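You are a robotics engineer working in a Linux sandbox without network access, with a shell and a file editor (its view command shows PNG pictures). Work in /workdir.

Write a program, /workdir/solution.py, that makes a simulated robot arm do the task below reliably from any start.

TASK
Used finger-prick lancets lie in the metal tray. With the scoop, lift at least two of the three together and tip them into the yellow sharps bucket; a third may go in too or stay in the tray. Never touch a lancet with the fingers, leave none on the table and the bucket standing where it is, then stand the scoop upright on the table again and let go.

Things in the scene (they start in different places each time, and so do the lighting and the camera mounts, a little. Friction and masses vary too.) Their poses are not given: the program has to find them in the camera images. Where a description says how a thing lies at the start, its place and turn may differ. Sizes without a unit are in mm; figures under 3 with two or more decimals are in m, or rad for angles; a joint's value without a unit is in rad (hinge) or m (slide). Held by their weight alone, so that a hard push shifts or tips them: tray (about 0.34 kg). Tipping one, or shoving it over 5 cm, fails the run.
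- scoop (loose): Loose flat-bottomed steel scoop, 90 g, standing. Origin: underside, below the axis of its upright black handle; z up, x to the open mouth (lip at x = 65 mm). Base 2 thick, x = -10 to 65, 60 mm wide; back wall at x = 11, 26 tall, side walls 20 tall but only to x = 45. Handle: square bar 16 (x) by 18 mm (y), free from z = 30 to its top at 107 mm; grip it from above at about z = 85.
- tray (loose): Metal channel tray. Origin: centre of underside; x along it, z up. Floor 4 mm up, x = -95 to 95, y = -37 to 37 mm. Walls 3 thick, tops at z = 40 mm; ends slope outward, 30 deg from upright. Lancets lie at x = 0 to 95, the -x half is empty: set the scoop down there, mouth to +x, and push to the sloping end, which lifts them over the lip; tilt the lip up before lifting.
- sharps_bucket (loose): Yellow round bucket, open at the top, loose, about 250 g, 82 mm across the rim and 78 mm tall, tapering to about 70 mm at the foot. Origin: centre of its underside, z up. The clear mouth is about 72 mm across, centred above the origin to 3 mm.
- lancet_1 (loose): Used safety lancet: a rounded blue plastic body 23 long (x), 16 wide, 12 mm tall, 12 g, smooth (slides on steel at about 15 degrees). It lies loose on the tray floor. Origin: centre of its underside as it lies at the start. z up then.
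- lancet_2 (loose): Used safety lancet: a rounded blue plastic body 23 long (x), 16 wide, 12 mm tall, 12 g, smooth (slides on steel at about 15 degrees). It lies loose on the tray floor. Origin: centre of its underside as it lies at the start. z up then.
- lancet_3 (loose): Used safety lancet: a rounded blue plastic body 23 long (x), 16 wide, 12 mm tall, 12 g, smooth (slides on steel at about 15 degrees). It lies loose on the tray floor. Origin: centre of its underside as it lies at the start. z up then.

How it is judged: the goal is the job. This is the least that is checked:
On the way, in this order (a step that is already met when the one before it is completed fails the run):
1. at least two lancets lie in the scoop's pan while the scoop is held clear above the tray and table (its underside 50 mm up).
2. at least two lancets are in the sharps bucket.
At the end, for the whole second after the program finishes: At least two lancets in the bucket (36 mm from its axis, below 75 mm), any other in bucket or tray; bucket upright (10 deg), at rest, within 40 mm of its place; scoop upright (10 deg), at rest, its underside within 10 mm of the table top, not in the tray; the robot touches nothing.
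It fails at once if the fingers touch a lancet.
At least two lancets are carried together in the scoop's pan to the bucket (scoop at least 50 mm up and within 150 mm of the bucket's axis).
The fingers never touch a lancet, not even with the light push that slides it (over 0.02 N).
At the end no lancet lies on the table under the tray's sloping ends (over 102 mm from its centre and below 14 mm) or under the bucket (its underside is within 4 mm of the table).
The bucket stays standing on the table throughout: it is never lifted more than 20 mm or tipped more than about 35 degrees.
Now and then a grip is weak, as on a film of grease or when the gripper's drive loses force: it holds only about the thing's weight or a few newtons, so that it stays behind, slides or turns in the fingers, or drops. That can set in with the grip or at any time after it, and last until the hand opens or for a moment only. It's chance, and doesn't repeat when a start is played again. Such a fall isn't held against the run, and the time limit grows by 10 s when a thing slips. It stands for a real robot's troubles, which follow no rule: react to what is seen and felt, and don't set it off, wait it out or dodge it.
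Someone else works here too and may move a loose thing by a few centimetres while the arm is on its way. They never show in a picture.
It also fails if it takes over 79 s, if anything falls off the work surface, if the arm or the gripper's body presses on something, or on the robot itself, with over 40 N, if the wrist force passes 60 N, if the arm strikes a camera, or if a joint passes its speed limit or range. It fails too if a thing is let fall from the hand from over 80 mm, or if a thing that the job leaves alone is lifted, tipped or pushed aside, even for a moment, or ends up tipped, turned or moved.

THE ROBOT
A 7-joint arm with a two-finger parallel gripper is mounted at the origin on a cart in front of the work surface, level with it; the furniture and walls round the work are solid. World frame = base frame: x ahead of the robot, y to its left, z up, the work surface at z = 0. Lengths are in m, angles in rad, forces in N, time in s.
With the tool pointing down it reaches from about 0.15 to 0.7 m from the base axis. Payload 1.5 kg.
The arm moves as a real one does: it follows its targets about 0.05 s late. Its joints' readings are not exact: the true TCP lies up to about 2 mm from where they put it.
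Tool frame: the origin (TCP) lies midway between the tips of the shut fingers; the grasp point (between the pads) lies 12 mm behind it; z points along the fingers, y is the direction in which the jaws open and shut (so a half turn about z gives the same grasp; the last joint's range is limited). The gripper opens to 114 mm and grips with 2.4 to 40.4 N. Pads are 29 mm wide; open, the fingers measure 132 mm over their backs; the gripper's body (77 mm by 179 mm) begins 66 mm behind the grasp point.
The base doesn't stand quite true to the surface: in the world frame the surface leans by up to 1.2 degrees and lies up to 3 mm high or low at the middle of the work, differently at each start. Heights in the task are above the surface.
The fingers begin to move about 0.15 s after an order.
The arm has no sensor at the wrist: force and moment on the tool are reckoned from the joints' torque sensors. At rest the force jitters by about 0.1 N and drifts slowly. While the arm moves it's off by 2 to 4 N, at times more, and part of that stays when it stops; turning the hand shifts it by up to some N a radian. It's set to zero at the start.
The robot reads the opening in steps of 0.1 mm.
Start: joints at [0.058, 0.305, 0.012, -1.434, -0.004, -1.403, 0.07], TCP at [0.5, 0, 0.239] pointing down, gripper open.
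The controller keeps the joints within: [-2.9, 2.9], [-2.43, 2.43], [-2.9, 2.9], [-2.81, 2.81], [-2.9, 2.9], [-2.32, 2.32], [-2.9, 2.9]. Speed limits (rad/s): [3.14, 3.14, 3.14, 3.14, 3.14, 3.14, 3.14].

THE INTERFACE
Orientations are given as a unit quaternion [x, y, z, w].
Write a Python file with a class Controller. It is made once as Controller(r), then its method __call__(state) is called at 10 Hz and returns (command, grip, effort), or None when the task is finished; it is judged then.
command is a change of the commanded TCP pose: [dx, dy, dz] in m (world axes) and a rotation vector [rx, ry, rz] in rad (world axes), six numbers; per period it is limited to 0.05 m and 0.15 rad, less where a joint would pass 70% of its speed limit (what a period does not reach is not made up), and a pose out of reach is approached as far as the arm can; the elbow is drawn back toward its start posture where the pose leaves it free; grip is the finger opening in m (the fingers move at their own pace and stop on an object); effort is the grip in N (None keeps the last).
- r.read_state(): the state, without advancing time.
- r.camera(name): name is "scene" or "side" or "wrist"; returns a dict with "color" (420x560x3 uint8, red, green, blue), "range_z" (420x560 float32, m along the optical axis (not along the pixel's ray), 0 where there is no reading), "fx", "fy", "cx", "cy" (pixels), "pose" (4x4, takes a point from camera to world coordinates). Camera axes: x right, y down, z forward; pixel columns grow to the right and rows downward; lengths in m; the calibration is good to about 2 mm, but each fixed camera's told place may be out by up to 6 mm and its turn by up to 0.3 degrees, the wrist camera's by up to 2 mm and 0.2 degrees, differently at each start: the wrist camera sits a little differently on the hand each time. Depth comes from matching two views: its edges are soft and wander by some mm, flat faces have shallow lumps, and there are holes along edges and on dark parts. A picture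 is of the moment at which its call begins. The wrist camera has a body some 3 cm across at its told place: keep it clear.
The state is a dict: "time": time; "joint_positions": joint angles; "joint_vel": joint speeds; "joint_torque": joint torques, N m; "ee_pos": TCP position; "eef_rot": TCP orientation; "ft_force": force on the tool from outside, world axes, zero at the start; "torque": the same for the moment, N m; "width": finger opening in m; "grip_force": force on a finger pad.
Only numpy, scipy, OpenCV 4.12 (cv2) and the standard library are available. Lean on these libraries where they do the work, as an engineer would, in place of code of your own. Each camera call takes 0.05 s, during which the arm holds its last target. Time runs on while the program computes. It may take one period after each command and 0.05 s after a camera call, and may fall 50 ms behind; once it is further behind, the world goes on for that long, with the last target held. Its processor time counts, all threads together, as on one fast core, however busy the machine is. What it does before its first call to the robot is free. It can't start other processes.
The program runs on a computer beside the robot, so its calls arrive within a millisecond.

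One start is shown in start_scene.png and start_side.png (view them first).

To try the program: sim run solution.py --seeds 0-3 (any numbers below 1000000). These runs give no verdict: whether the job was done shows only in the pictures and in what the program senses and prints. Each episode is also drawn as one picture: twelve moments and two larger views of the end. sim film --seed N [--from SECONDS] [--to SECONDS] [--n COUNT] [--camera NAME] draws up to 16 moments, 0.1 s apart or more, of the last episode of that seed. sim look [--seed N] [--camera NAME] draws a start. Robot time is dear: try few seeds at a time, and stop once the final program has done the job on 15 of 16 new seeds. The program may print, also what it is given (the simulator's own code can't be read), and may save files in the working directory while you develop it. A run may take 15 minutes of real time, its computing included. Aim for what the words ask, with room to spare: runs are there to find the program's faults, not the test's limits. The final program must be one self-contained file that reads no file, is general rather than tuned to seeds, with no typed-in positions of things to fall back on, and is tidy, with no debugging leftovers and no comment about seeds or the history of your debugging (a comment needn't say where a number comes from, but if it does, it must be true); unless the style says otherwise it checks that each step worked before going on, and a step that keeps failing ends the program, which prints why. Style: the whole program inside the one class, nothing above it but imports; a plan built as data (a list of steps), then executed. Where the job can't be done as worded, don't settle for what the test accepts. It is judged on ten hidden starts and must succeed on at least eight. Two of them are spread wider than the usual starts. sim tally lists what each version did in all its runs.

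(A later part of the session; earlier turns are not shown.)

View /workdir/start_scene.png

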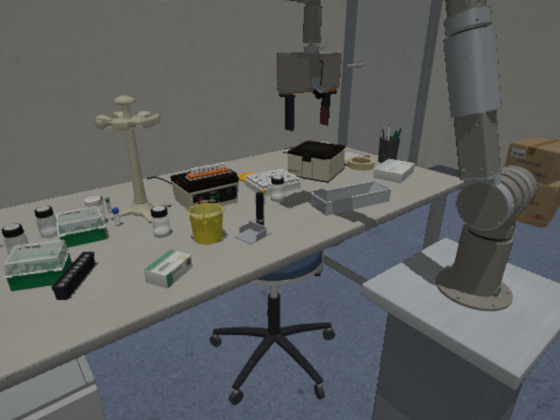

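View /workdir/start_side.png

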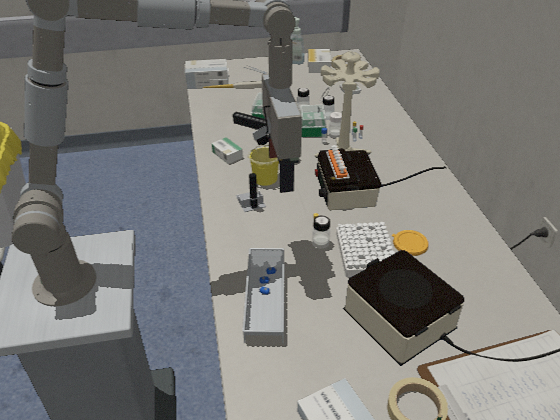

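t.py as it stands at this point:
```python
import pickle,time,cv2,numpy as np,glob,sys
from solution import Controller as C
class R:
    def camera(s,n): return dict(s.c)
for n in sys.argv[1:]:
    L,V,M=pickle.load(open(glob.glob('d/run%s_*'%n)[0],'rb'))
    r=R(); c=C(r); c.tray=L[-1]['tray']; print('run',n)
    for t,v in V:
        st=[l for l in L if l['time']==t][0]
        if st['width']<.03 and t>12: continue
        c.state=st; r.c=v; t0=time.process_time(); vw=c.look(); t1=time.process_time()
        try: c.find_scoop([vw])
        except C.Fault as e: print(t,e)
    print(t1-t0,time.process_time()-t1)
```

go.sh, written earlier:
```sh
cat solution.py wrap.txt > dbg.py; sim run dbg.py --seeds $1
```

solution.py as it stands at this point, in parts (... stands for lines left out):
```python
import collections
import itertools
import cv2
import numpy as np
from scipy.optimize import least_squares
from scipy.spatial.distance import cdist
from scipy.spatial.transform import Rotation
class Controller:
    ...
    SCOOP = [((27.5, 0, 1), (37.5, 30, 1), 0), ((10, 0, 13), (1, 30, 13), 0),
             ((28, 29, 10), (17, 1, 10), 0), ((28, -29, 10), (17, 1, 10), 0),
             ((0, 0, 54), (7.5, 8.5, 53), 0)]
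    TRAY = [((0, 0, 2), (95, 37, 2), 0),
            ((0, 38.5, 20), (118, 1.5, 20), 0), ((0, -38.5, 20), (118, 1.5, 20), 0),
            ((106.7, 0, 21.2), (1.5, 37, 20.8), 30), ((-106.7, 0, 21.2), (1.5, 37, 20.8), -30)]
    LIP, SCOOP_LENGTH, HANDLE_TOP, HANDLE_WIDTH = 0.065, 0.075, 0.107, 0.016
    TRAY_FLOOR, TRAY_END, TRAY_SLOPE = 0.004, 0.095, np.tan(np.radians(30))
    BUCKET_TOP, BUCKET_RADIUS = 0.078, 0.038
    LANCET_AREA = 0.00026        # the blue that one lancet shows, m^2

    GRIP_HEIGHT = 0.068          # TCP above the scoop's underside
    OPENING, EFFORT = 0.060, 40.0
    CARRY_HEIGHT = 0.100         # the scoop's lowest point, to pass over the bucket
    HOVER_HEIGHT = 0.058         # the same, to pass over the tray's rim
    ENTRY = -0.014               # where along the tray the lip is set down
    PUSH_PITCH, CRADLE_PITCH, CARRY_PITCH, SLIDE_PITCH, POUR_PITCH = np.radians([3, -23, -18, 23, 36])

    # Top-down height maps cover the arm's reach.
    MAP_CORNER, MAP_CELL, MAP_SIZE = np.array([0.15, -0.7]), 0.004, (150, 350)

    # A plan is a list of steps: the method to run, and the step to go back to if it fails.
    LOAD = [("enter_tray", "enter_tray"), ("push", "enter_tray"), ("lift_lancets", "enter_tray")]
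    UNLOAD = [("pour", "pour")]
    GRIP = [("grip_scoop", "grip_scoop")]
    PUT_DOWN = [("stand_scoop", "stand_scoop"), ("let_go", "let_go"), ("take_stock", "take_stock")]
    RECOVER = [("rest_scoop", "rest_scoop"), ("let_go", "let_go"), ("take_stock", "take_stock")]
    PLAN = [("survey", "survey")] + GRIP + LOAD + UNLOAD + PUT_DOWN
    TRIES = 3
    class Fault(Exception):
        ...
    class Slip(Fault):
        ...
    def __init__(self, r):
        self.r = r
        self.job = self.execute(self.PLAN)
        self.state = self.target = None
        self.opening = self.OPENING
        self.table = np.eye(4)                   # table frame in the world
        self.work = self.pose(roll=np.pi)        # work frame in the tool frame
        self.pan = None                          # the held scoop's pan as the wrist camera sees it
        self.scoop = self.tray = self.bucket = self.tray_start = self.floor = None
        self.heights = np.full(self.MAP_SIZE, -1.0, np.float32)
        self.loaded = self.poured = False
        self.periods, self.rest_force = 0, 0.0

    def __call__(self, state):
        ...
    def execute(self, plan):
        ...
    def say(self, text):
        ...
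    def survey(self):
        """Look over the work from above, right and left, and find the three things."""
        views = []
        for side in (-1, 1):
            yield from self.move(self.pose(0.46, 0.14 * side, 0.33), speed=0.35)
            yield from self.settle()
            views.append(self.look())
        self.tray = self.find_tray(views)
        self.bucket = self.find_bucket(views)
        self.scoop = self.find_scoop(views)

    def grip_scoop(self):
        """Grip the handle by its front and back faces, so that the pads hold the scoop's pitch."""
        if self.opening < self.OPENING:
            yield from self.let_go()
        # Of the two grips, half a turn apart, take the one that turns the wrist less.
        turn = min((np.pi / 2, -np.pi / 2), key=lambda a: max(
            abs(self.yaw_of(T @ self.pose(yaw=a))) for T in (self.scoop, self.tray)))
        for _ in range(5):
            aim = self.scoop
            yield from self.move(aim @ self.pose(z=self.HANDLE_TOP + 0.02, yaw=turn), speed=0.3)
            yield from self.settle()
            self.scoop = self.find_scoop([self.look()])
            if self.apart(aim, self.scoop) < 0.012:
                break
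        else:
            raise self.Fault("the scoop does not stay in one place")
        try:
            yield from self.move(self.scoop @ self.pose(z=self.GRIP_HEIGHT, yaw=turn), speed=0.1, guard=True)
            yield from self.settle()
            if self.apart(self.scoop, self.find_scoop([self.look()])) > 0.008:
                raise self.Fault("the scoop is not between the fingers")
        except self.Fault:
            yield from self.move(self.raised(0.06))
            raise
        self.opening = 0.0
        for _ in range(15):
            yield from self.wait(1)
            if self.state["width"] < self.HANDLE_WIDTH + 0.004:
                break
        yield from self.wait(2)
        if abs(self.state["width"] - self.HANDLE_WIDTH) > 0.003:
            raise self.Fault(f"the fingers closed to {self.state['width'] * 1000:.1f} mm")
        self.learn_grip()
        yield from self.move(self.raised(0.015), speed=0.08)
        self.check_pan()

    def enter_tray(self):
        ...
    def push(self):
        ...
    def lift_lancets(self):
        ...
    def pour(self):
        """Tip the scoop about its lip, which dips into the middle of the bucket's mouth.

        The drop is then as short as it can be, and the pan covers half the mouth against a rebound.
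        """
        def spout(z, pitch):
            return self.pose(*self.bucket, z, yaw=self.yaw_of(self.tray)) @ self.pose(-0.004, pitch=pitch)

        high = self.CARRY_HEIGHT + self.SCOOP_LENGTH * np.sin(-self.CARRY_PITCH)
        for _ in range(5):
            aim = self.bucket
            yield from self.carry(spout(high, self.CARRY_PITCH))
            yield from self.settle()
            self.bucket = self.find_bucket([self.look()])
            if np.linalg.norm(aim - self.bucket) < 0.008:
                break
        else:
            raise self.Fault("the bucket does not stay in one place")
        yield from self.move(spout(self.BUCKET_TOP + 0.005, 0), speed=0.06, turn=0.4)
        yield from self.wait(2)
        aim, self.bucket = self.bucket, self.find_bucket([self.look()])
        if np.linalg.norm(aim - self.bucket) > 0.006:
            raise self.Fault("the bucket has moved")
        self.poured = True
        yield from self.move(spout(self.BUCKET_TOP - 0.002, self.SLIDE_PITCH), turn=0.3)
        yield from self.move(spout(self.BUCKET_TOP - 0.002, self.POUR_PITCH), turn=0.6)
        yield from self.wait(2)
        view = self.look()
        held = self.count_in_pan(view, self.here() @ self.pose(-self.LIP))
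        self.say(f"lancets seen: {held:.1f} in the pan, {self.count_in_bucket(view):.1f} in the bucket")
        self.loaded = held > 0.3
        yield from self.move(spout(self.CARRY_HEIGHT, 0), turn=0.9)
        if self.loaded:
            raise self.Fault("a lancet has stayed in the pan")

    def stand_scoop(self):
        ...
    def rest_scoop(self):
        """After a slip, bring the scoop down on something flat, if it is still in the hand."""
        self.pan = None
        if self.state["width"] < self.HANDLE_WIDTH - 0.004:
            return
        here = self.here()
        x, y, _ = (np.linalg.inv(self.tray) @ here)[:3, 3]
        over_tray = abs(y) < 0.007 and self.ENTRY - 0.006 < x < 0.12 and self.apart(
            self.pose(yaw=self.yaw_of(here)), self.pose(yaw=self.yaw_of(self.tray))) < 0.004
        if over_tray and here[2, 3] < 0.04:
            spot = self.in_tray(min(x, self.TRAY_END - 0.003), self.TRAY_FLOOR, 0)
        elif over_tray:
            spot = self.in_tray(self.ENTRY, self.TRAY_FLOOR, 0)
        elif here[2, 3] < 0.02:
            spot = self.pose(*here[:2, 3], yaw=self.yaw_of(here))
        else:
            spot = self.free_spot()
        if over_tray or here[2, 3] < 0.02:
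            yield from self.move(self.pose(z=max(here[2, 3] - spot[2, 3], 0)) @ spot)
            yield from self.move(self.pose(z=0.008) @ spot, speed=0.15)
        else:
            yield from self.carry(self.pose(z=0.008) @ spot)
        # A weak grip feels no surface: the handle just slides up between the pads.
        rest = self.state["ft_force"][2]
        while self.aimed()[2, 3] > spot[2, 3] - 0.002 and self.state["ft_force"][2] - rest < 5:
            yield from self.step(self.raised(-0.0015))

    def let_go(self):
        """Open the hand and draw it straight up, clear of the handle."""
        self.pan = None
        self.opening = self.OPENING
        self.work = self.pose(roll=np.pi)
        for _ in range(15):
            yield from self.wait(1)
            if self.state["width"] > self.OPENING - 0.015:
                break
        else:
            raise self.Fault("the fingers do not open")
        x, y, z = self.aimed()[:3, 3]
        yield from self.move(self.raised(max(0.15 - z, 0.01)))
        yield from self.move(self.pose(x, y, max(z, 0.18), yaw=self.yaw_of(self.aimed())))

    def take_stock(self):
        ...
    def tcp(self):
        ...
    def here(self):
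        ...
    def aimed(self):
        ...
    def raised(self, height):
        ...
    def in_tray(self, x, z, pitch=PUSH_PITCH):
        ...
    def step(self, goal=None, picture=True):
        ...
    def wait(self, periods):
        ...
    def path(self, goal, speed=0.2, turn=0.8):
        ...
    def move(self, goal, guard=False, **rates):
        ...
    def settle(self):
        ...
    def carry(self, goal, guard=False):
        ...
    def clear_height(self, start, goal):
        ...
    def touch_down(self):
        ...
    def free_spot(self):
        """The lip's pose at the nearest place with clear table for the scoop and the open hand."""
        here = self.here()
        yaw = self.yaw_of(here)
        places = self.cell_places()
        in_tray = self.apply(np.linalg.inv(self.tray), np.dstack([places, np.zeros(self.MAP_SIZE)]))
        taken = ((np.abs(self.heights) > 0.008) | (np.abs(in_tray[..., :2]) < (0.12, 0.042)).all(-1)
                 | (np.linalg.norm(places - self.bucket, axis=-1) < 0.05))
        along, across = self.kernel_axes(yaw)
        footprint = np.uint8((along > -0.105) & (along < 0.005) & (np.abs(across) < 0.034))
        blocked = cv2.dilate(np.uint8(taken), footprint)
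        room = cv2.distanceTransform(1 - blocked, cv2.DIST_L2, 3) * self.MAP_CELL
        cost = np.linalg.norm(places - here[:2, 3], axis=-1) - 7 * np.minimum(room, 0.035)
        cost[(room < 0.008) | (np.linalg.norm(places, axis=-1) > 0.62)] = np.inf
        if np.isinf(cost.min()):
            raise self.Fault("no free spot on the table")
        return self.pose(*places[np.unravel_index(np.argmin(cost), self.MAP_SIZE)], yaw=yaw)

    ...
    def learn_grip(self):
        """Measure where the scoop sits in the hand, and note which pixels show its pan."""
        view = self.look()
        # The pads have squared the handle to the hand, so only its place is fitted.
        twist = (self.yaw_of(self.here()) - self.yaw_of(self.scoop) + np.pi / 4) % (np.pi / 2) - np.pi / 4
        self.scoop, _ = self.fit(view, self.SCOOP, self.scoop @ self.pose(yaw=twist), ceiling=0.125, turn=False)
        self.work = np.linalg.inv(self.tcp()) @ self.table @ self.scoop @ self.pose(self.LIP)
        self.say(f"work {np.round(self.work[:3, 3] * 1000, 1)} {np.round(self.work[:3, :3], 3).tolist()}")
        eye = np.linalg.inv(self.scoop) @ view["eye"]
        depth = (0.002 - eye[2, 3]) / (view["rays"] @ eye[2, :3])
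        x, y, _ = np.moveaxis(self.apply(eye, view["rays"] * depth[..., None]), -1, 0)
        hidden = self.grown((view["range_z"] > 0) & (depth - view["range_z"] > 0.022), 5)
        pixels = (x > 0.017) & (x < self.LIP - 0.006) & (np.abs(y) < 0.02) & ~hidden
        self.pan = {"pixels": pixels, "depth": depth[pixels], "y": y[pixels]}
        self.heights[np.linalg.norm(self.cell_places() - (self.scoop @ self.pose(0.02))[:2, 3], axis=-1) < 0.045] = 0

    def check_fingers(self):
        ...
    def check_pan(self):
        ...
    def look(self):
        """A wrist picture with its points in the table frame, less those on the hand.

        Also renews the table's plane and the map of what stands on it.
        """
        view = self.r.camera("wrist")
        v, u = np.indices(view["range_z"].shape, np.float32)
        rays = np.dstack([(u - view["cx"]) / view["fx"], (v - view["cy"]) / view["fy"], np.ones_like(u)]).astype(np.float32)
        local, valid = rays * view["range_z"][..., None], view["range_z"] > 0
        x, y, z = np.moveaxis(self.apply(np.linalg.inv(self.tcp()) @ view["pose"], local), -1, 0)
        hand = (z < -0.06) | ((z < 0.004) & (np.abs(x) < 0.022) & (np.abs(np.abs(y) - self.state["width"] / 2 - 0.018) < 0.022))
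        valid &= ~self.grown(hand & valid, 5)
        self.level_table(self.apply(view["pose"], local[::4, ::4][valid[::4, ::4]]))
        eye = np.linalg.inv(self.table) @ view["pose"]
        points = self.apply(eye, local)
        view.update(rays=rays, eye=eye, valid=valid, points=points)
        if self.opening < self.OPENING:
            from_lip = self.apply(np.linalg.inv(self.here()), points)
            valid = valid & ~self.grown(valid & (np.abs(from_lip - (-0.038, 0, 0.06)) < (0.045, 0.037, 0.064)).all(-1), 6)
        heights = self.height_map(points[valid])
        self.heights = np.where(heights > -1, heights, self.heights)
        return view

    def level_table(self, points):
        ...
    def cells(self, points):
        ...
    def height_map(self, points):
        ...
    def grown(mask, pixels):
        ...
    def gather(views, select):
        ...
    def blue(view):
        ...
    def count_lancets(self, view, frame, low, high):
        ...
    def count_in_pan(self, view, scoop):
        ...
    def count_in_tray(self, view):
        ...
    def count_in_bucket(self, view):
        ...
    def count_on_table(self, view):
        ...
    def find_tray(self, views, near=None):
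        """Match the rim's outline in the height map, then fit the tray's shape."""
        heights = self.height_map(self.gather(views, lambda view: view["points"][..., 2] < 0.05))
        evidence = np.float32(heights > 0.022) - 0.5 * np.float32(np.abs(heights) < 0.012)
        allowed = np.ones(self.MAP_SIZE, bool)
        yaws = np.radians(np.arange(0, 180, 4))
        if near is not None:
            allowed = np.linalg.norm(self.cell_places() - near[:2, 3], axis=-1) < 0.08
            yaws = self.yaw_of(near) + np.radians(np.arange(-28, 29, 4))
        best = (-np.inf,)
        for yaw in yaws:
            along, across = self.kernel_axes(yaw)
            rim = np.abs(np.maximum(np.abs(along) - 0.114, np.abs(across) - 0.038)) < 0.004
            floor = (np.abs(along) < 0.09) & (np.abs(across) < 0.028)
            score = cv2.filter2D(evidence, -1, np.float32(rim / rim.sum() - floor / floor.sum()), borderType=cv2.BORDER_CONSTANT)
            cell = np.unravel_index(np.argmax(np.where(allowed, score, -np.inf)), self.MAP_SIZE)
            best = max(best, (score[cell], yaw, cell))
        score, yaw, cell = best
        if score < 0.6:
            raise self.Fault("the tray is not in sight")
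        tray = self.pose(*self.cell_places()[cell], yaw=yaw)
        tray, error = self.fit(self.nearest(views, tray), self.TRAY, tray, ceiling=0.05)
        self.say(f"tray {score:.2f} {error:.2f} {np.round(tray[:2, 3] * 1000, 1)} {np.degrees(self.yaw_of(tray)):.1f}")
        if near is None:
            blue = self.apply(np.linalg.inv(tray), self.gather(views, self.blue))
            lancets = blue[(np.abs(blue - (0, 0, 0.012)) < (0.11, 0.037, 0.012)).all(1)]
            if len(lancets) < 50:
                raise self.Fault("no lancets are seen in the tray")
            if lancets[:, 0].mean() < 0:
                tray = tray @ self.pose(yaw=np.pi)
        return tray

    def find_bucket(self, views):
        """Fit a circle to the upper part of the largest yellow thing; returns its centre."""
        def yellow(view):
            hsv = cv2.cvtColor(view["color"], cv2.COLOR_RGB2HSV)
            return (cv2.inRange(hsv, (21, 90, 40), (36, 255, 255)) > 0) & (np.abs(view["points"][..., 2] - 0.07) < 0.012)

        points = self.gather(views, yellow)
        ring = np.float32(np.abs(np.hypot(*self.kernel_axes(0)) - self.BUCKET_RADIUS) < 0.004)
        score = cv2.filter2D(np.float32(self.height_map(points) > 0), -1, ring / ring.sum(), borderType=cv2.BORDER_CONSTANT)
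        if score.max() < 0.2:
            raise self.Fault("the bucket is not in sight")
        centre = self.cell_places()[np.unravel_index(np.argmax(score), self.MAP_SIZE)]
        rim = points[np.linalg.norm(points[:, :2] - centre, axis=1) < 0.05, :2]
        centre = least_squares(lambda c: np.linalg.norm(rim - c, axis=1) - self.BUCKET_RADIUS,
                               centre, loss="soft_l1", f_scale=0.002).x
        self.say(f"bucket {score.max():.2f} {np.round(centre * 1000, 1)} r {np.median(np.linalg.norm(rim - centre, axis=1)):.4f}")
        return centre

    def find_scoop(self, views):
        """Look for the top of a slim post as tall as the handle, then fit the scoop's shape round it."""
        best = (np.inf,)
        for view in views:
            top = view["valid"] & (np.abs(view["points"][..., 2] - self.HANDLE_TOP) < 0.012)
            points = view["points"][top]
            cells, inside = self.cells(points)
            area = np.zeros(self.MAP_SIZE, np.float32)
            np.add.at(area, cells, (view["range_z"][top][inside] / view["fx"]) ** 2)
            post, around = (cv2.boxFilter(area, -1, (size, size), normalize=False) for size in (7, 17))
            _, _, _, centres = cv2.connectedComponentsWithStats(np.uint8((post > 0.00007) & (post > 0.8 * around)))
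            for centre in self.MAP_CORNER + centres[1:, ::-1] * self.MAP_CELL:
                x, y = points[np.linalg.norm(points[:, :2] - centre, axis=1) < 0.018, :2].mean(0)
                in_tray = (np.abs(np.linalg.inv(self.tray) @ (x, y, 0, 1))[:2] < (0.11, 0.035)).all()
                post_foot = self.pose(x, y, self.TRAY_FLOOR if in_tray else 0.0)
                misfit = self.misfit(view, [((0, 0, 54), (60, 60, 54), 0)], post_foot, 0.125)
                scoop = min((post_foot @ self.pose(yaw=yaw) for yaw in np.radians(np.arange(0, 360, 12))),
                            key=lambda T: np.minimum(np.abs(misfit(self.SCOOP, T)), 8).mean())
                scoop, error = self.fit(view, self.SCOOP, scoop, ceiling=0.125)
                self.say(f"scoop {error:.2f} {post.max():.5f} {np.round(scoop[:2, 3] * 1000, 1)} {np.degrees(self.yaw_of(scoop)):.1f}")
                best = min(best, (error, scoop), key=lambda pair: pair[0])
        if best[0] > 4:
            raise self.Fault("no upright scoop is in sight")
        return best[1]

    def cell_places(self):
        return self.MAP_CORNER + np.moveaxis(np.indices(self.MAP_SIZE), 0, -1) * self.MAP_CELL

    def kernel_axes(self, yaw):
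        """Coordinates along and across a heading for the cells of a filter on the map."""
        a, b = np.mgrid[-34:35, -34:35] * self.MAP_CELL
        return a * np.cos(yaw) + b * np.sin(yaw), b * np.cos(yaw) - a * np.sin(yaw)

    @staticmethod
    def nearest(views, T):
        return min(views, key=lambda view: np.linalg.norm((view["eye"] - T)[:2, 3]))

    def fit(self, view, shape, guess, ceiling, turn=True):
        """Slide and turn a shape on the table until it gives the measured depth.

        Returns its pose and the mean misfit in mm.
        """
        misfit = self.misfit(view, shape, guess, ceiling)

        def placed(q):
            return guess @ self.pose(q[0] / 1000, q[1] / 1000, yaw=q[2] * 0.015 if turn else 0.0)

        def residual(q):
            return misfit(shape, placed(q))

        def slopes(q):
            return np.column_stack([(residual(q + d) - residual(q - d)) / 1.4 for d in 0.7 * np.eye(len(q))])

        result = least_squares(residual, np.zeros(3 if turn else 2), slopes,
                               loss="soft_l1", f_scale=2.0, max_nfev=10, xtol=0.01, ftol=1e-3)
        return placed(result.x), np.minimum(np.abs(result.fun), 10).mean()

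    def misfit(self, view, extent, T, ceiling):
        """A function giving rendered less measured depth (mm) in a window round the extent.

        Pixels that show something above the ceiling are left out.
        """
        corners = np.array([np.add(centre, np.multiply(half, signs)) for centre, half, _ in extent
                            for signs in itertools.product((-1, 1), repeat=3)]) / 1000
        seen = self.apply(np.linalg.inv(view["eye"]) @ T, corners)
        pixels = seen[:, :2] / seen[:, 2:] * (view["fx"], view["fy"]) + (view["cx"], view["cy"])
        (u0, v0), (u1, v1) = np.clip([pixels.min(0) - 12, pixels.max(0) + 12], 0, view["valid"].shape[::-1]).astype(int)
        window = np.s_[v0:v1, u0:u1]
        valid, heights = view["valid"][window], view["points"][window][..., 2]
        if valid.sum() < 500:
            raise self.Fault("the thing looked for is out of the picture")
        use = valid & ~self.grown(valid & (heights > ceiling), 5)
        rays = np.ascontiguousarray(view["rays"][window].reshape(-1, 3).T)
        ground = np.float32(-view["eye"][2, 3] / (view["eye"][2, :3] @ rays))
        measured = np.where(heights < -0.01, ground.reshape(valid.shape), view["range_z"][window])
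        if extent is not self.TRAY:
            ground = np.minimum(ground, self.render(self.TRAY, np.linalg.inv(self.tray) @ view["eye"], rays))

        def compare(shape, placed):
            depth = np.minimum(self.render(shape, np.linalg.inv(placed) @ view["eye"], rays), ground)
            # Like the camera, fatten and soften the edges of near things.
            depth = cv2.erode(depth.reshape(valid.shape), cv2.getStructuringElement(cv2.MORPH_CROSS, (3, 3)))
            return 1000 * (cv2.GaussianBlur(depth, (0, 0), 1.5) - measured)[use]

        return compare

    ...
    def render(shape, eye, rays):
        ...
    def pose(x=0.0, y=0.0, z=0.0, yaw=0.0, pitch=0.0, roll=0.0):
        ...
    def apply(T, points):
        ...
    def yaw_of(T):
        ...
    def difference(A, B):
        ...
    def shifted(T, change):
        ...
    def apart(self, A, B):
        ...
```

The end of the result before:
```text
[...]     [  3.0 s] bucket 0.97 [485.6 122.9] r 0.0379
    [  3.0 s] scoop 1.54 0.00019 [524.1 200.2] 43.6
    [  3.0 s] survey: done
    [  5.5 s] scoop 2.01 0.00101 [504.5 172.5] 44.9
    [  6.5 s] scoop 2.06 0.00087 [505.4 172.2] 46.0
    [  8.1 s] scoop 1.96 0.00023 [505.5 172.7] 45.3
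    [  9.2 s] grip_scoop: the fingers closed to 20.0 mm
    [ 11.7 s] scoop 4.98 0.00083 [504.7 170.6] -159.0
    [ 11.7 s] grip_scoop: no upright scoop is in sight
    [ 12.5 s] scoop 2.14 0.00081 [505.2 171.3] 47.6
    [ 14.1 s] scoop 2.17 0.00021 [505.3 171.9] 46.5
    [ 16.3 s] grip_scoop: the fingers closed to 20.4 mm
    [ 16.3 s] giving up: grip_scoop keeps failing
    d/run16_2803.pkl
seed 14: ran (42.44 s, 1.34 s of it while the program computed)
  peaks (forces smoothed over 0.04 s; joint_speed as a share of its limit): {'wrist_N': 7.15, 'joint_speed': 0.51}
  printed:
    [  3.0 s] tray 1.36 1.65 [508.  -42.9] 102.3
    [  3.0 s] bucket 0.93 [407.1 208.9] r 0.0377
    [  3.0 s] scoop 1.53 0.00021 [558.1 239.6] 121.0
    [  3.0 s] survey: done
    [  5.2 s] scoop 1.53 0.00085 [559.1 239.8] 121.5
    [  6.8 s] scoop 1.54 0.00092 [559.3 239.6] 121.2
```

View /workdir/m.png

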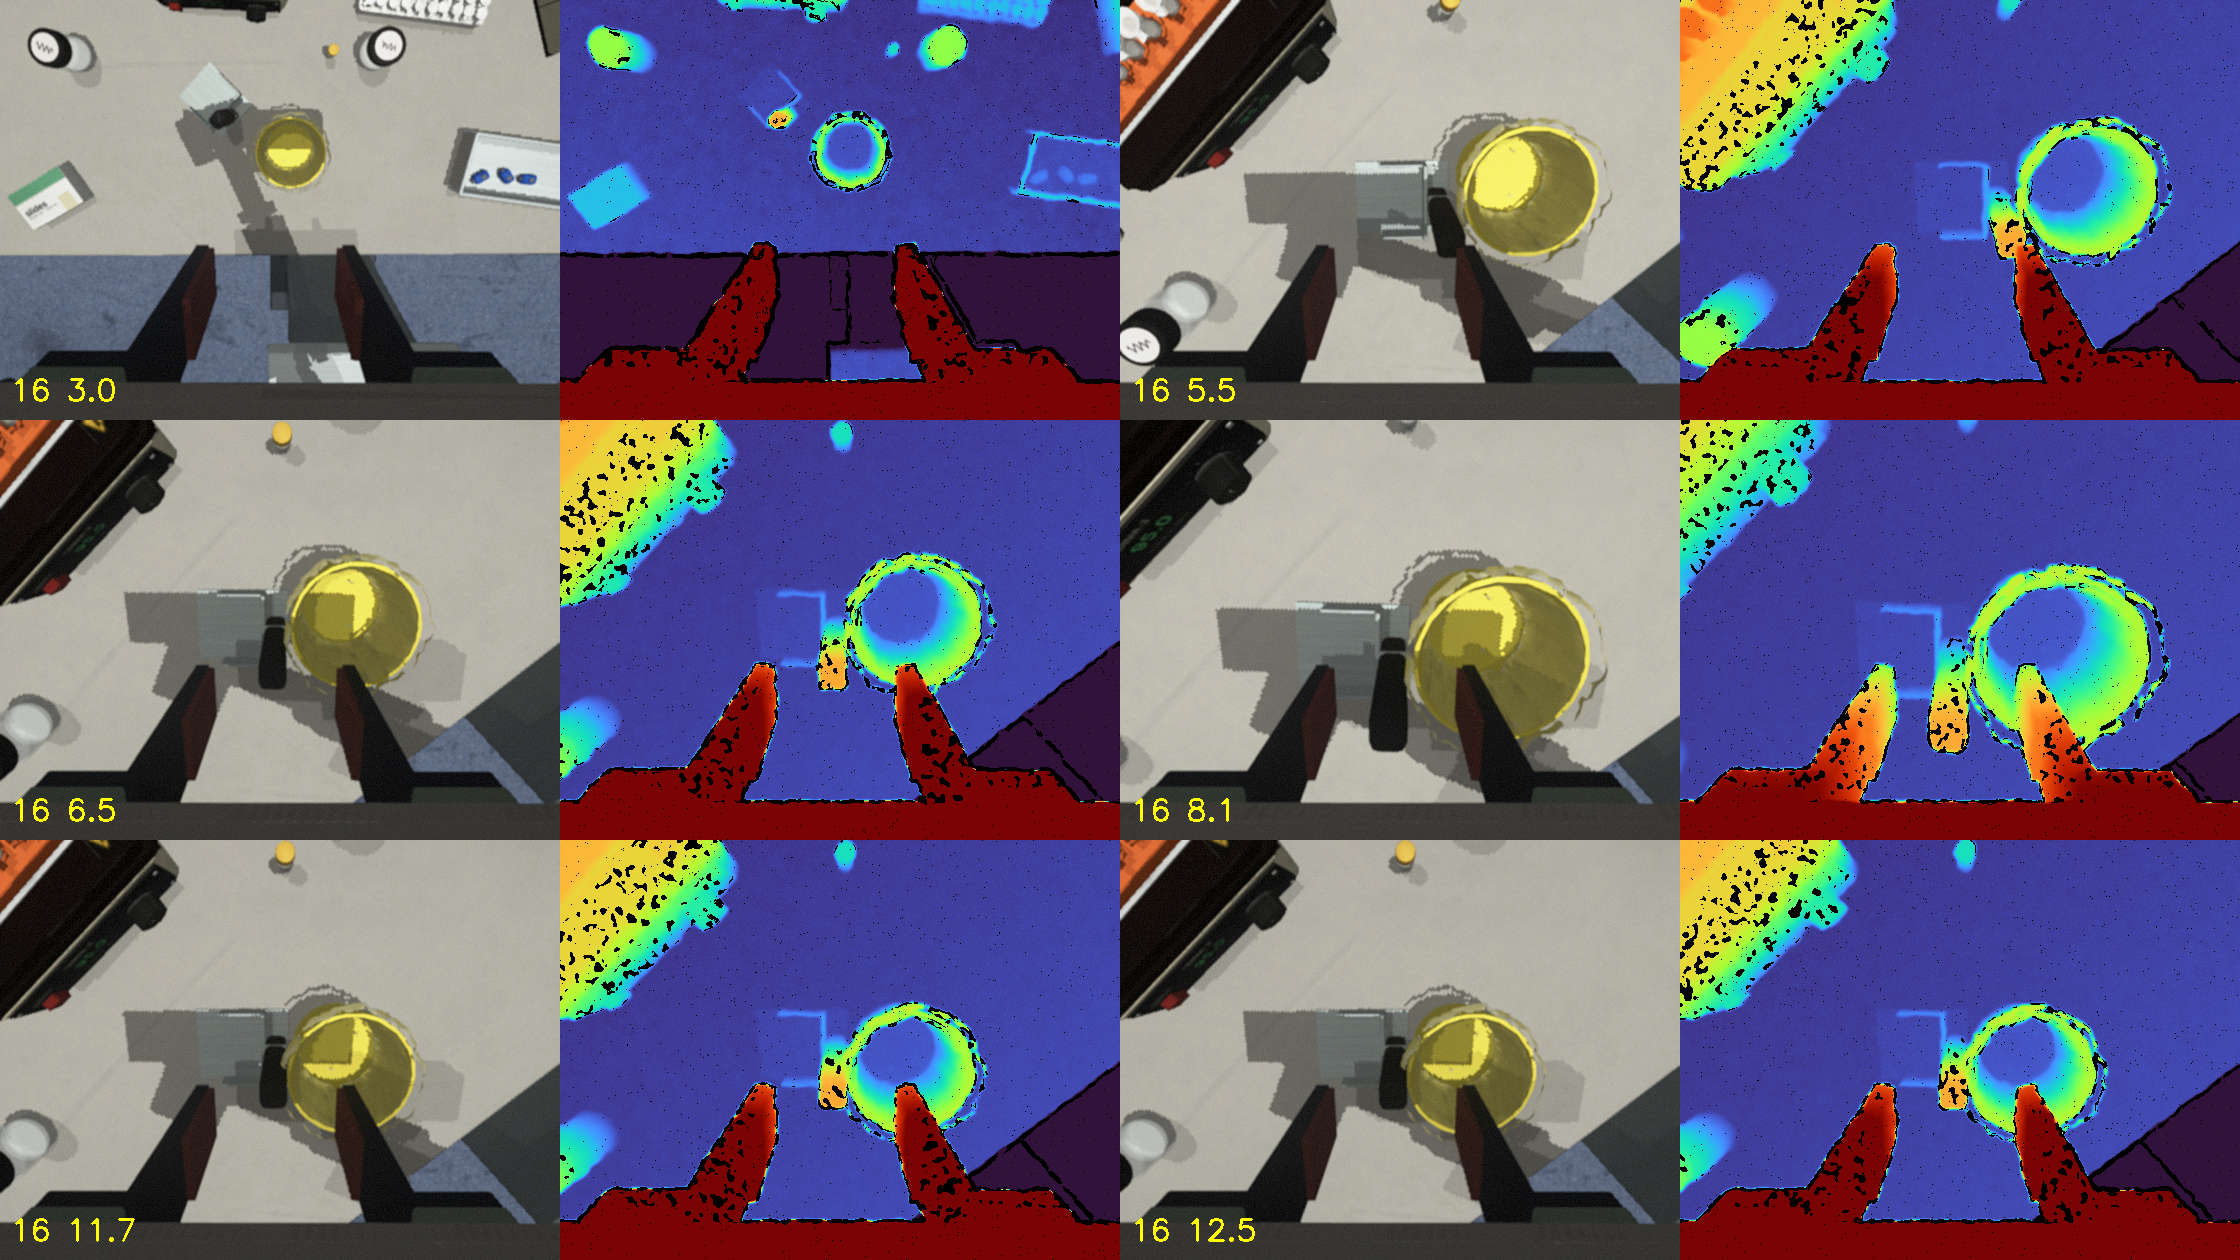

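```bash
cd /workdir; cat > edit.py <<'E'
s=open('solution.py').read()
def sub(a,b,new):
    global s
    i=s.index(a); j=s.index(b,i); s=s[:i]+new+s[j:]
def rep(a,b):
    global s
    assert a in s,a
    s=s.replace(a,b)
rep("    GRIP_HEIGHT = 0.068          # TCP above the scoop's underside\n","    GRIP_HEIGHT = 0.068          # TCP above the scoop's underside\n    HIGH_GRIP_HEIGHT = 0.084     # the same, with the fingertips above the bucket's rim\n")
rep("ENTRY = -0.014 ","ENTRY = -0.016 ")
rep("    # Top-down height maps","    # Pairs of places from which the work is surveyed, the later ones if a thing is not found.\n    VIEWPOINTS = [[(0.46, -0.14), (0.46, 0.14)], [(0.52, 0.28), (0.52, -0.24)], [(0.38, -0.26), (0.38, 0.3)]]\n\n    # Top-down height maps")
rep("        self.periods, self.rest_force","        self.viewpoints, self.survey_views = iter(self.VIEWPOINTS), []\n        self.periods, self.rest_force")
sub("        views = []\n","    def grip_scoop",'''        for x, y in next(self.viewpoints):
            yield from self.move(self.pose(x, y, 0.33), speed=0.35)
            yield from self.settle()
            self.survey_views.append(self.look())
        self.tray = self.find_tray(self.survey_views)
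        self.bucket = self.find_bucket(self.survey_views)
        self.scoop = self.find_scoop(self.survey_views)

''')
rep('''        try:
            yield from self.move(self.scoop @ self.pose(z=self.GRIP_HEIGHT, yaw=turn)''','''        along, across = np.moveaxis(np.abs(self.cells_in(self.scoop)), -1, 0)
        crowded = (self.heights[(along > 0.016) & (along < 0.06) & (across < 0.028)] > 0.058).any()
        height = self.HIGH_GRIP_HEIGHT if crowded or self.away_from_bucket(0.075).any() else self.GRIP_HEIGHT
        try:
            yield from self.move(self.scoop @ self.pose(z=height, yaw=turn)''')
rep('''        yield from self.move(self.raised(0.015), speed=0.08)
        self.check_pan()
''','''        yield from self.move(self.pose(*self.away_from_bucket(0.056)) @ self.raised(0.015), speed=0.08)
        self.check_pan()

    def away_from_bucket(self, distance):
        """The shift that takes all of the scoop's base at least this far from the bucket's axis."""
        axis = (np.linalg.inv(self.scoop) @ (*self.bucket, 0, 1))[:2]
        away = np.clip(axis, (self.LIP - self.SCOOP_LENGTH, -0.03), (self.LIP, 0.03)) - axis
        return self.scoop[:2, :2] @ away * max(0.0, distance / max(np.linalg.norm(away), 0.001) - 1)
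''')
rep("crowded or self.away_from_bucket(0.075).any()","crowded or self.away_from_bucket(0.056).any()")
rep('''        def spout(z, pitch):
            return self.pose(*self.bucket, z, yaw=self.yaw_of(self.tray)) @''','''        # Tipping across the arm, a little inward, keeps the hand from the things behind the work.
        heading = np.arctan2(*self.bucket[::-1]) / 2 + np.copysign(np.pi / 2, self.yaw_of(self.aimed()))

        def spout(z, pitch):
            return self.pose(*self.bucket, z, heading) @''')
rep('''        in_tray = self.apply(np.linalg.inv(self.tray), np.dstack([places, np.zeros(self.MAP_SIZE)]))
''','')
rep("(np.abs(in_tray[..., :2]) < (0.12, 0.042))","(np.abs(self.cells_in(self.tray)) < (0.12, 0.042))")
rep('''    def kernel_axes''','''    def cells_in(self, frame):
        """The places of the map's cells in a frame that lies flat."""
        return (self.cell_places() - frame[:2, 3]) @ frame[:2, :2]

    def kernel_axes''')
sub("                misfit = self.misfit(view, [((0, 0, 54)","        if best[0] > 4",'''                best = min(best, self.fit_scoop(view, post_foot), key=lambda pair: pair[0])
''')
rep('''    def cell_places''','''    def fit_scoop(self, view, post_foot):
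        """Fit the scoop round a post from its likeliest headings; returns the misfit and the pose."""
        misfit = self.misfit(view, [((0, 0, 54), (60, 60, 54), 0)], post_foot)

        def error(T):
            return np.minimum(np.abs(misfit(self.SCOOP, T)), 8).mean()

        guesses = [post_foot @ self.pose(yaw=yaw) for yaw in np.radians(np.arange(0, 360, 12))]
        errors = np.array([error(T) for T in guesses])
        dips = [k for k in np.argsort(errors) if errors[k] <= min(errors[k - 1], errors[(k + 1) % len(errors)])]
        fits = [self.fit(view, self.SCOOP, guesses[k]) for k in dips[:3]]
        self.say("scoop " + str([(round(float(e), 2), round(float(error(T)), 2), np.round(T[:2, 3] * 1000).tolist(), round(np.degrees(self.yaw_of(T)))) for T, e in fits]))
        scoop, remaining = min(fits, key=lambda fit: error(fit[0]))
        return remaining, scoop

    def cell_places''')
rep(", ceiling=0.125, turn=False",", turn=False")
rep(", tray, ceiling=0.05)",", tray)")
rep("def fit(self, view, shape, guess, ceiling, turn=True)","def fit(self, view, shape, guess, turn=True)")
rep("self.misfit(view, shape, guess, ceiling)","self.misfit(view, shape, guess)")
rep("def misfit(self, view, extent, T, ceiling)","def misfit(self, view, extent, T)")
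rep("Pixels that show something above the ceiling are left out.","Pixels that show the bucket, or something taller than the extent, are left out.")
rep("self.grown(valid & (heights > ceiling), 5)","self.grown(view[\"yellow\"][window] | (valid & (heights > corners[:, 2].max() + 0.014)), 5)")
sub("        def yellow(view):","        ring = ",'''        points = self.gather(views, lambda view: view["yellow"] & (np.abs(view["points"][..., 2] - 0.07) < 0.012))
''')
rep("view.update(rays=rays, eye=eye, valid=valid, points=points)","""yellow = cv2.inRange(cv2.cvtColor(view["color"], cv2.COLOR_RGB2HSV), (21, 90, 40), (36, 255, 255)) > 0
        view.update(rays=rays, eye=eye, valid=valid, points=points, yellow=yellow)""")
sub("        if over_tray or here[2, 3] < 0.02:","    def let_go",'''        above = self.pose(z=np.clip(here[2, 3] - spot[2, 3], 0, 0.016)) @ spot
        if over_tray or here[2, 3] < 0.02:
            yield from self.move(self.pose(z=max(here[2, 3] - spot[2, 3], 0)) @ spot)
            yield from self.move(above, speed=0.15)
        else:
            yield from self.carry(above)
        # A weak grip feels no surface: the handle just slides up between the pads.
        yield from self.wait(1)
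        rest = self.state["ft_force"][2]
        while self.aimed()[2, 3] > spot[2, 3] - 0.001 and self.state["ft_force"][2] - rest < 5:
            yield from self.step(self.raised(-0.0015))

''')
open('solution.py','w').write(s)
E
python3 edit.py; OMP_NUM_THREADS=1 python3 t.py 16 4 2 22 | cut -c1-200; sh go.sh 13; python3 - <<'E'
import pickle,glob,cv2,numpy as np
for f in sorted(glob.glob('/workdir/d/run*')):
    L,V,M=pickle.load(open(f,'rb'))
    h=cv2.cvtColor(V[1][1]['color'],cv2.COLOR_RGB2HSV); y=cv2.inRange(h,(18,70,20),(40,255,255))>0
    b=np.vstack([ (lambda h:h[cv2.erode(cv2.inRange(h,(95,50,10),(135,255,255)),np.ones((3,3)))>0])(cv2.cvtColor(v['color'][150:280,170:260].copy(),cv2.COLOR_RGB2HSV)) for t,v in V if 19<t<27]+[np.zeros((1,3))])
    print(f[-16:],np.percentile(h[y],[10,50,90],axis=0).T.tolist(),np.percentile(b,[10,50,90],axis=0).T.round().tolist(), np.median(h[100:250,:].reshape(-1,3),axis=0))
E
```

```text
run 16
1.3 no upright scoop is in sight
[  3.0 s] scoop [(1.35, 1.08, [524.0, 200.0], 44), (2.87, 1.45, [525.0, 201.0], -83), (2.64, 1.44, [525.0, 201.0], -155)]
[  5.5 s] scoop [(1.27, 0.92, [505.0, 173.0], 45), (3.0, 1.1, [504.0, 171.0], 177), (3.11, 1.13, [504.0, 172.0], 123)]
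[  6.5 s] scoop [(1.43, 0.93, [506.0, 172.0], 46), (2.74, 1.06, [506.0, 172.0], -135), (2.99, 1.09, [505.0, 172.0], 135)]
[  8.1 s] scoop [(1.65, 0.99, [506.0, 172.0], 46), (2.91, 1.12, [506.0, 173.0], -138), (2.87, 1.13, [507.0, 173.0], -143)]
[ 11.7 s] scoop [(1.27, 0.87, [505.0, 172.0], 47), (2.77, 1.02, [504.0, 171.0], 154), (2.75, 1.04, [506.0, 172.0], -140)]
[ 12.5 s] scoop [(1.45, 0.91, [505.0, 171.0], 47), (2.92, 1.03, [504.0, 170.0], 153), (2.8, 1.05, [506.0, 172.0], -135)]
[ 14.1 s] scoop [(1.48, 0.9, [505.0, 172.0], 47), (3.13, 1.07, [504.0, 170.0], 172), (2.85, 1.07, [505.0, 172.0], -153)]
0.05481413300000071 0.9114546639999999
run 4
1.3 no upright scoop is in sight
[  3.0 s] scoop [(2.35, 1.49, [406.0, 289.0], 107), (2.33, 1.67, [403.0, 291.0], -45), (2.55, 1.71, [404.0, 291.0], -26)]
[  5.3 s] scoop [(1.67, 0.83, [404.0, 291.0], 97), (2.53, 1.06, [404.0, 292.0], 143), (2.82, 1.12, [404.0, 291.0], -170)]
[  7.1 s] scoop [(1.55, 0.81, [404.0, 291.0], 97), (3.17, 1.18, [404.0, 292.0], -178), (2.72, 1.31, [404.0, 292.0], 7)]
[  8.1 s] scoop [(1.7, 0.84, [405.0, 291.0], 98), (2.64, 1.23, [404.0, 291.0], 9), (2.99, 1.27, [404.0, 292.0], -85)]
[  9.7 s] scoop [(1.46, 0.79, [404.0, 291.0], 96), (3.18, 1.18, [404.0, 292.0], -175), (2.82, 1.26, [404.0, 292.0], -86)]
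10.7167 no upright scoop is in sight
[ 42.2 s] scoop [(1.67, 0.97, [395.0, -88.0], 107), (2.65, 1.27, [395.0, -88.0], -131), (2.86, 1.3, [395.0, -87.0], 12)]
44.425 no upright scoop is in sight
0.052035090000000395 0.0028276419999997415
run 2
1.3 no upright scoop is in sight
[  3.0 s] scoop [(1.5, 1.13, [368.0, 203.0], 36), (2.56, 1.41, [369.0, 203.0], 118), (2.77, 1.44, [369.0, 202.0], 155)]
[  5.7 s] scoop [(1.46, 0.69, [384.0, 192.0], 37), (2.43, 0.93, [385.0, 193.0], -50), (2.18, 0.96, [385.0, 193.0], -77)]
[  6.8 s] scoop [(1.63, 0.73, [384.0, 192.0], 37), (2.8, 0.96, [385.0, 192.0], 149)]
[  8.5 s] scoop [(1.69, 0.69, [385.0, 193.0], 37), (2.85, 0.91, [384.0, 193.0], 129), (2.67, 0.98, [385.0, 193.0], -52)]
[  9.8 s] scoop [(1.62, 0.72, [384.0, 192.0], 39), (2.78, 0.95, [384.0, 192.0], 136), (2.35, 1.05, [385.0, 193.0], -95)]
14.775 no upright scoop is in sight
15.7667 no upright scoop is in sight
0.03866543100000008 0.0020652089999995127
run 22
[  1.3 s] scoop [(2.31, 1.68, [541.0, 133.0], 95), (2.94, 2.08, [541.0, 132.0], 180), (2.93, 2.15, [541.0, 133.0], -36)]
[  3.0 s] scoop [(1.63, 1.05, [539.0, 133.0], 85), (2.15, 1.35, [539.0, 134.0], -143), (2.16, 1.37, [539.0, 134.0], -36)]
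[  5.1 s] scoop [(1.51, 1.26, [571.0, 150.0], 90), (3.36, 1.6, [571.0, 151.0], -3)]
[  6.1 s] scoop [(1.65, 1.09, [572.0, 151.0], 90), (2.51, 1.35, [571.0, 151.0], 131), (2.75, 1.42, [572.0, 151.0], -179)]
[  7.7 s] scoop [(1.74, 1.16, [572.0, 150.0], 90), (3.01, 1.48, [572.0, 151.0], -179), (3.7, 1.55, [572.0, 151.0], 0)]
8.6833 no upright scoop is in sight
[ 40.9 s] scoop [(1.53, 0.9, [402.0, 142.0], 77)]
[ 42.4 s] scoop [(1.57, 0.92, [401.0, 143.0], 75), (2.61, 1.18, [401.0, 143.0], -142), (2.68, 1.2, [402.0, 144.0], 157)]
0.04831214700000075 0.250285925
seed 13: ran (45.38 s, 2.28 s of it while the program computed)
  peaks (forces smoothed over 0.04 s; joint_speed as a share of its limit): {'wrist_N': 7.37, 'joint_speed': 0.47}; upsets: ['scoop was moved 32 mm at 4.1 s']
  printed:
    [ 23.0 s] lip 0.1 mm from the slope, tray shifted 1.1 mm
    [ 26.9 s] lancets seen: 2.4 in the pan, 0.0 in the tray
    [ 35.6 s] lancets seen: 0.0 in the pan, 1.7 in the bucket
    [ 44.0 s] lancets seen: 0.0 in the pan, 2.3 in the bucket, 0.0 on the table
    [ 44.0 s] the lancets are in the bucket and the scoop stands on the table
    d/run23_2803.pkl
1 run
/d/run0_1516.pkl [[23.0, 25.0, 27.0], [96.0, 143.0, 159.0], [112.0, 175.0, 236.0]] [[110.0, 111.0, 112.0], [180.0, 198.0, 211.0], [71.0, 113.0, 169.0]] [ 20.  35. 180.]
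d/run10_1705.pkl [[24.0, 27.0, 30.0], [88.0, 154.0, 166.0], [66.0, 120.0, 216.0]] [[110.0, 112.0, 114.0], [168.0, 205.0, 237.0], [47.0, 57.0, 76.0]] [ 21.  24. 175.]
/d/run11_100.pkl [[21.0, 25.0, 31.0], [74.0, 149.0, 163.0], [41.0, 107.0, 221.0]] [[109.0, 111.0, 112.0], [179.0, 203.0, 232.0], [50.0, 65.0, 137.0]] [ 19.  39. 201.]
d/run12_6628.pkl [[25.0, 27.0, 30.0], [96.0, 130.0, 155.0], [80.0, 123.0, 201.0]] [[111.0, 112.0, 113.0], [141.0, 167.0, 181.0], [72.0, 106.0, 131.0]] [ 23.  24. 168.]
/d/run13_386.pkl [[24.0, 26.0, 28.0], [102.0, 154.0, 169.0], [99.0, 145.0, 233.0]] [[109.0, 110.0, 112.0], [172.0, 200.0, 220.0], [68.0, 78.0, 126.0]] [ 22.  33. 164.]
d/run14_3087.pkl [[24.0, 26.0, 26.0], [109.0, 146.0, 175.0], [92.0, 150.0, 201.0]] [[111.0, 111.0, 112.0], [176.0, 203.0, 213.0], [96.0, 155.0, 191.0]] [ 19.  26. 170.]
d/run15_1705.pkl [[24.0, 27.0, 30.0], [88.0, 154.0, 166.0], [66.0, 120.0, 216.0]] [[110.0, 112.0, 113.0], [169.0, 204.0, 235.0], [48.0, 59.0, 95.0]] [ 21.  24. 175.]
d/run16_2803.pkl [[25.0, 27.0, 29.0], [116.0, 142.0, 162.0], [104.0, 129.0, 243.0]] [[0.0, 0.0, 0.0], [0.0, 0.0, 0.0], [0.0, 0.0, 0.0]] [ 26.  19. 181.]
/run17_13703.pkl [[25.0, 27.0, 29.0], [114.5, 146.0, 173.0], [82.0, 115.0, 190.0]] [[110.0, 111.0, 113.0], [173.0, 203.0, 221.0], [71.0, 92.0, 154.0]] [ 26.  16. 188.]
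/run18_12352.pkl [[24.0, 25.0, 27.0], [105.0, 137.0, 162.0], [87.0, 106.0, 193.0]] [[110.0, 111.0, 113.0], [152.0, 176.0, 190.0], [77.0, 97.0, 175.0]] [ 21.  27. 165.]
/run19_10065.pkl [[25.0, 28.0, 30.0], [112.0, 140.5, 156.0], [80.0, 158.0, 209.0]] [[111.0, 112.0, 113.0], [150.0, 176.0, 194.0], [64.0, 101.0, 132.0]] [ 23.  24. 179.]
/d/run1_2807.pkl [[25.0, 26.0, 29.0], [121.0, 145.0, 174.0], [94.0, 111.0, 247.0]] [[0.0, 0.0, 0.0], [0.0, 0.0, 0.0], [0.0, 0.0, 0.0]] [ 24.  24. 186.]
d/run20_2176.pkl [[24.0, 26.0, 29.0], [93.0, 125.0, 162.0], [66.0, 96.0, 158.0]] [[111.0, 113.0, 114.0], [152.0, 177.0, 193.0], [67.0, 84.0, 133.0]] [ 23.  23. 175.]
d/run21_1192.pkl [[23.0, 26.0, 30.0], [93.0, 150.0, 166.0], [75.0, 141.0, 233.0]] [[109.0, 110.0, 111.0], [183.0, 200.0, 214.0], [73.0, 126.0, 163.0]] [ 21.  38. 187.]
ir/d/run22_7.pkl [[24.0, 26.0, 28.0], [101.90000000000003, 148.0, 171.0], [81.0, 100.0, 237.0]] [[109.0, 110.0, 112.0], [169.0, 195.0, 210.0], [70.0, 112.0, 176.0]] [ 22.  31. 174.]
d/run23_2803.pkl [[25.0, 27.0, 29.0], [116.0, 142.0, 162.0], [104.0, 129.0, 243.0]] [[110.0, 111.0, 112.0], [159.0, 180.0, 194.0], [88.0, 102.0, 156.0]] [ 26.  19. 181.]
/d/run2_1580.pkl [[25.0, 26.0, 28.0], [123.0, 155.0, 176.0], [76.0, 124.0, 230.0]] [[0.0, 0.0, 0.0], [0.0, 0.0, 0.0], [0.0, 0.0, 0.0]] [ 23.  24. 169.]
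/d/run3_1380.pkl [[25.0, 27.0, 28.0], [120.30000000000001, 152.0, 169.0], [88.0, 119.0, 223.0]] [[110.0, 111.0, 112.0], [171.0, 202.0, 223.0], [63.0, 72.0, 146.0]] [ 27.  18. 154.]
/d/run4_1516.pkl [[23.0, 25.0, 27.0], [101.0, 143.0, 158.0], [116.0, 178.0, 236.0]] [[110.0, 111.0, 112.0], [176.0, 197.0, 212.0], [73.0, 88.0, 169.0]] [ 20.  35. 181.]
/d/run5_2807.pkl [[25.0, 26.0, 29.0], [121.0, 145.0, 174.0], [94.0, 111.0, 247.0]] [[109.0, 110.0, 112.0], [174.0, 197.0, 219.0], [64.0, 69.0, 74.0]] [ 24.  24. 186.]
/d/run6_1103.pkl [[24.0, 27.0, 31.0], [83.0, 149.0, 164.0], [70.0, 148.0, 229.0]] [[110.0, 111.0, 112.0], [180.0, 203.0, 222.0], [65.0, 85.0, 175.0]] [ 22.  28. 211.]
r/d/run7_790.pkl [[25.0, 29.0, 31.0], [113.0, 143.0, 158.0], [71.0, 158.0, 202.0]] [[110.0, 111.0, 113.0], [159.0, 184.0, 202.0], [61.0, 79.0, 110.0]] [ 23.  22. 184.]
/d/run8_1580.pkl [[25.0, 26.0, 28.0], [123.0, 155.0, 176.0], [75.0, 124.0, 230.0]] [[110.0, 111.0, 113.0], [172.0, 197.0, 214.0], [80.0, 137.0, 183.0]] [ 23.  24. 169.]
/d/run9_4396.pkl [[25.0, 28.0, 30.0], [111.0, 151.0, 167.0], [61.0, 116.0, 188.0]] [[110.0, 111.0, 113.0], [179.0, 207.0, 226.0], [65.0, 97.0, 131.0]] [ 27.  20. 162.]
```

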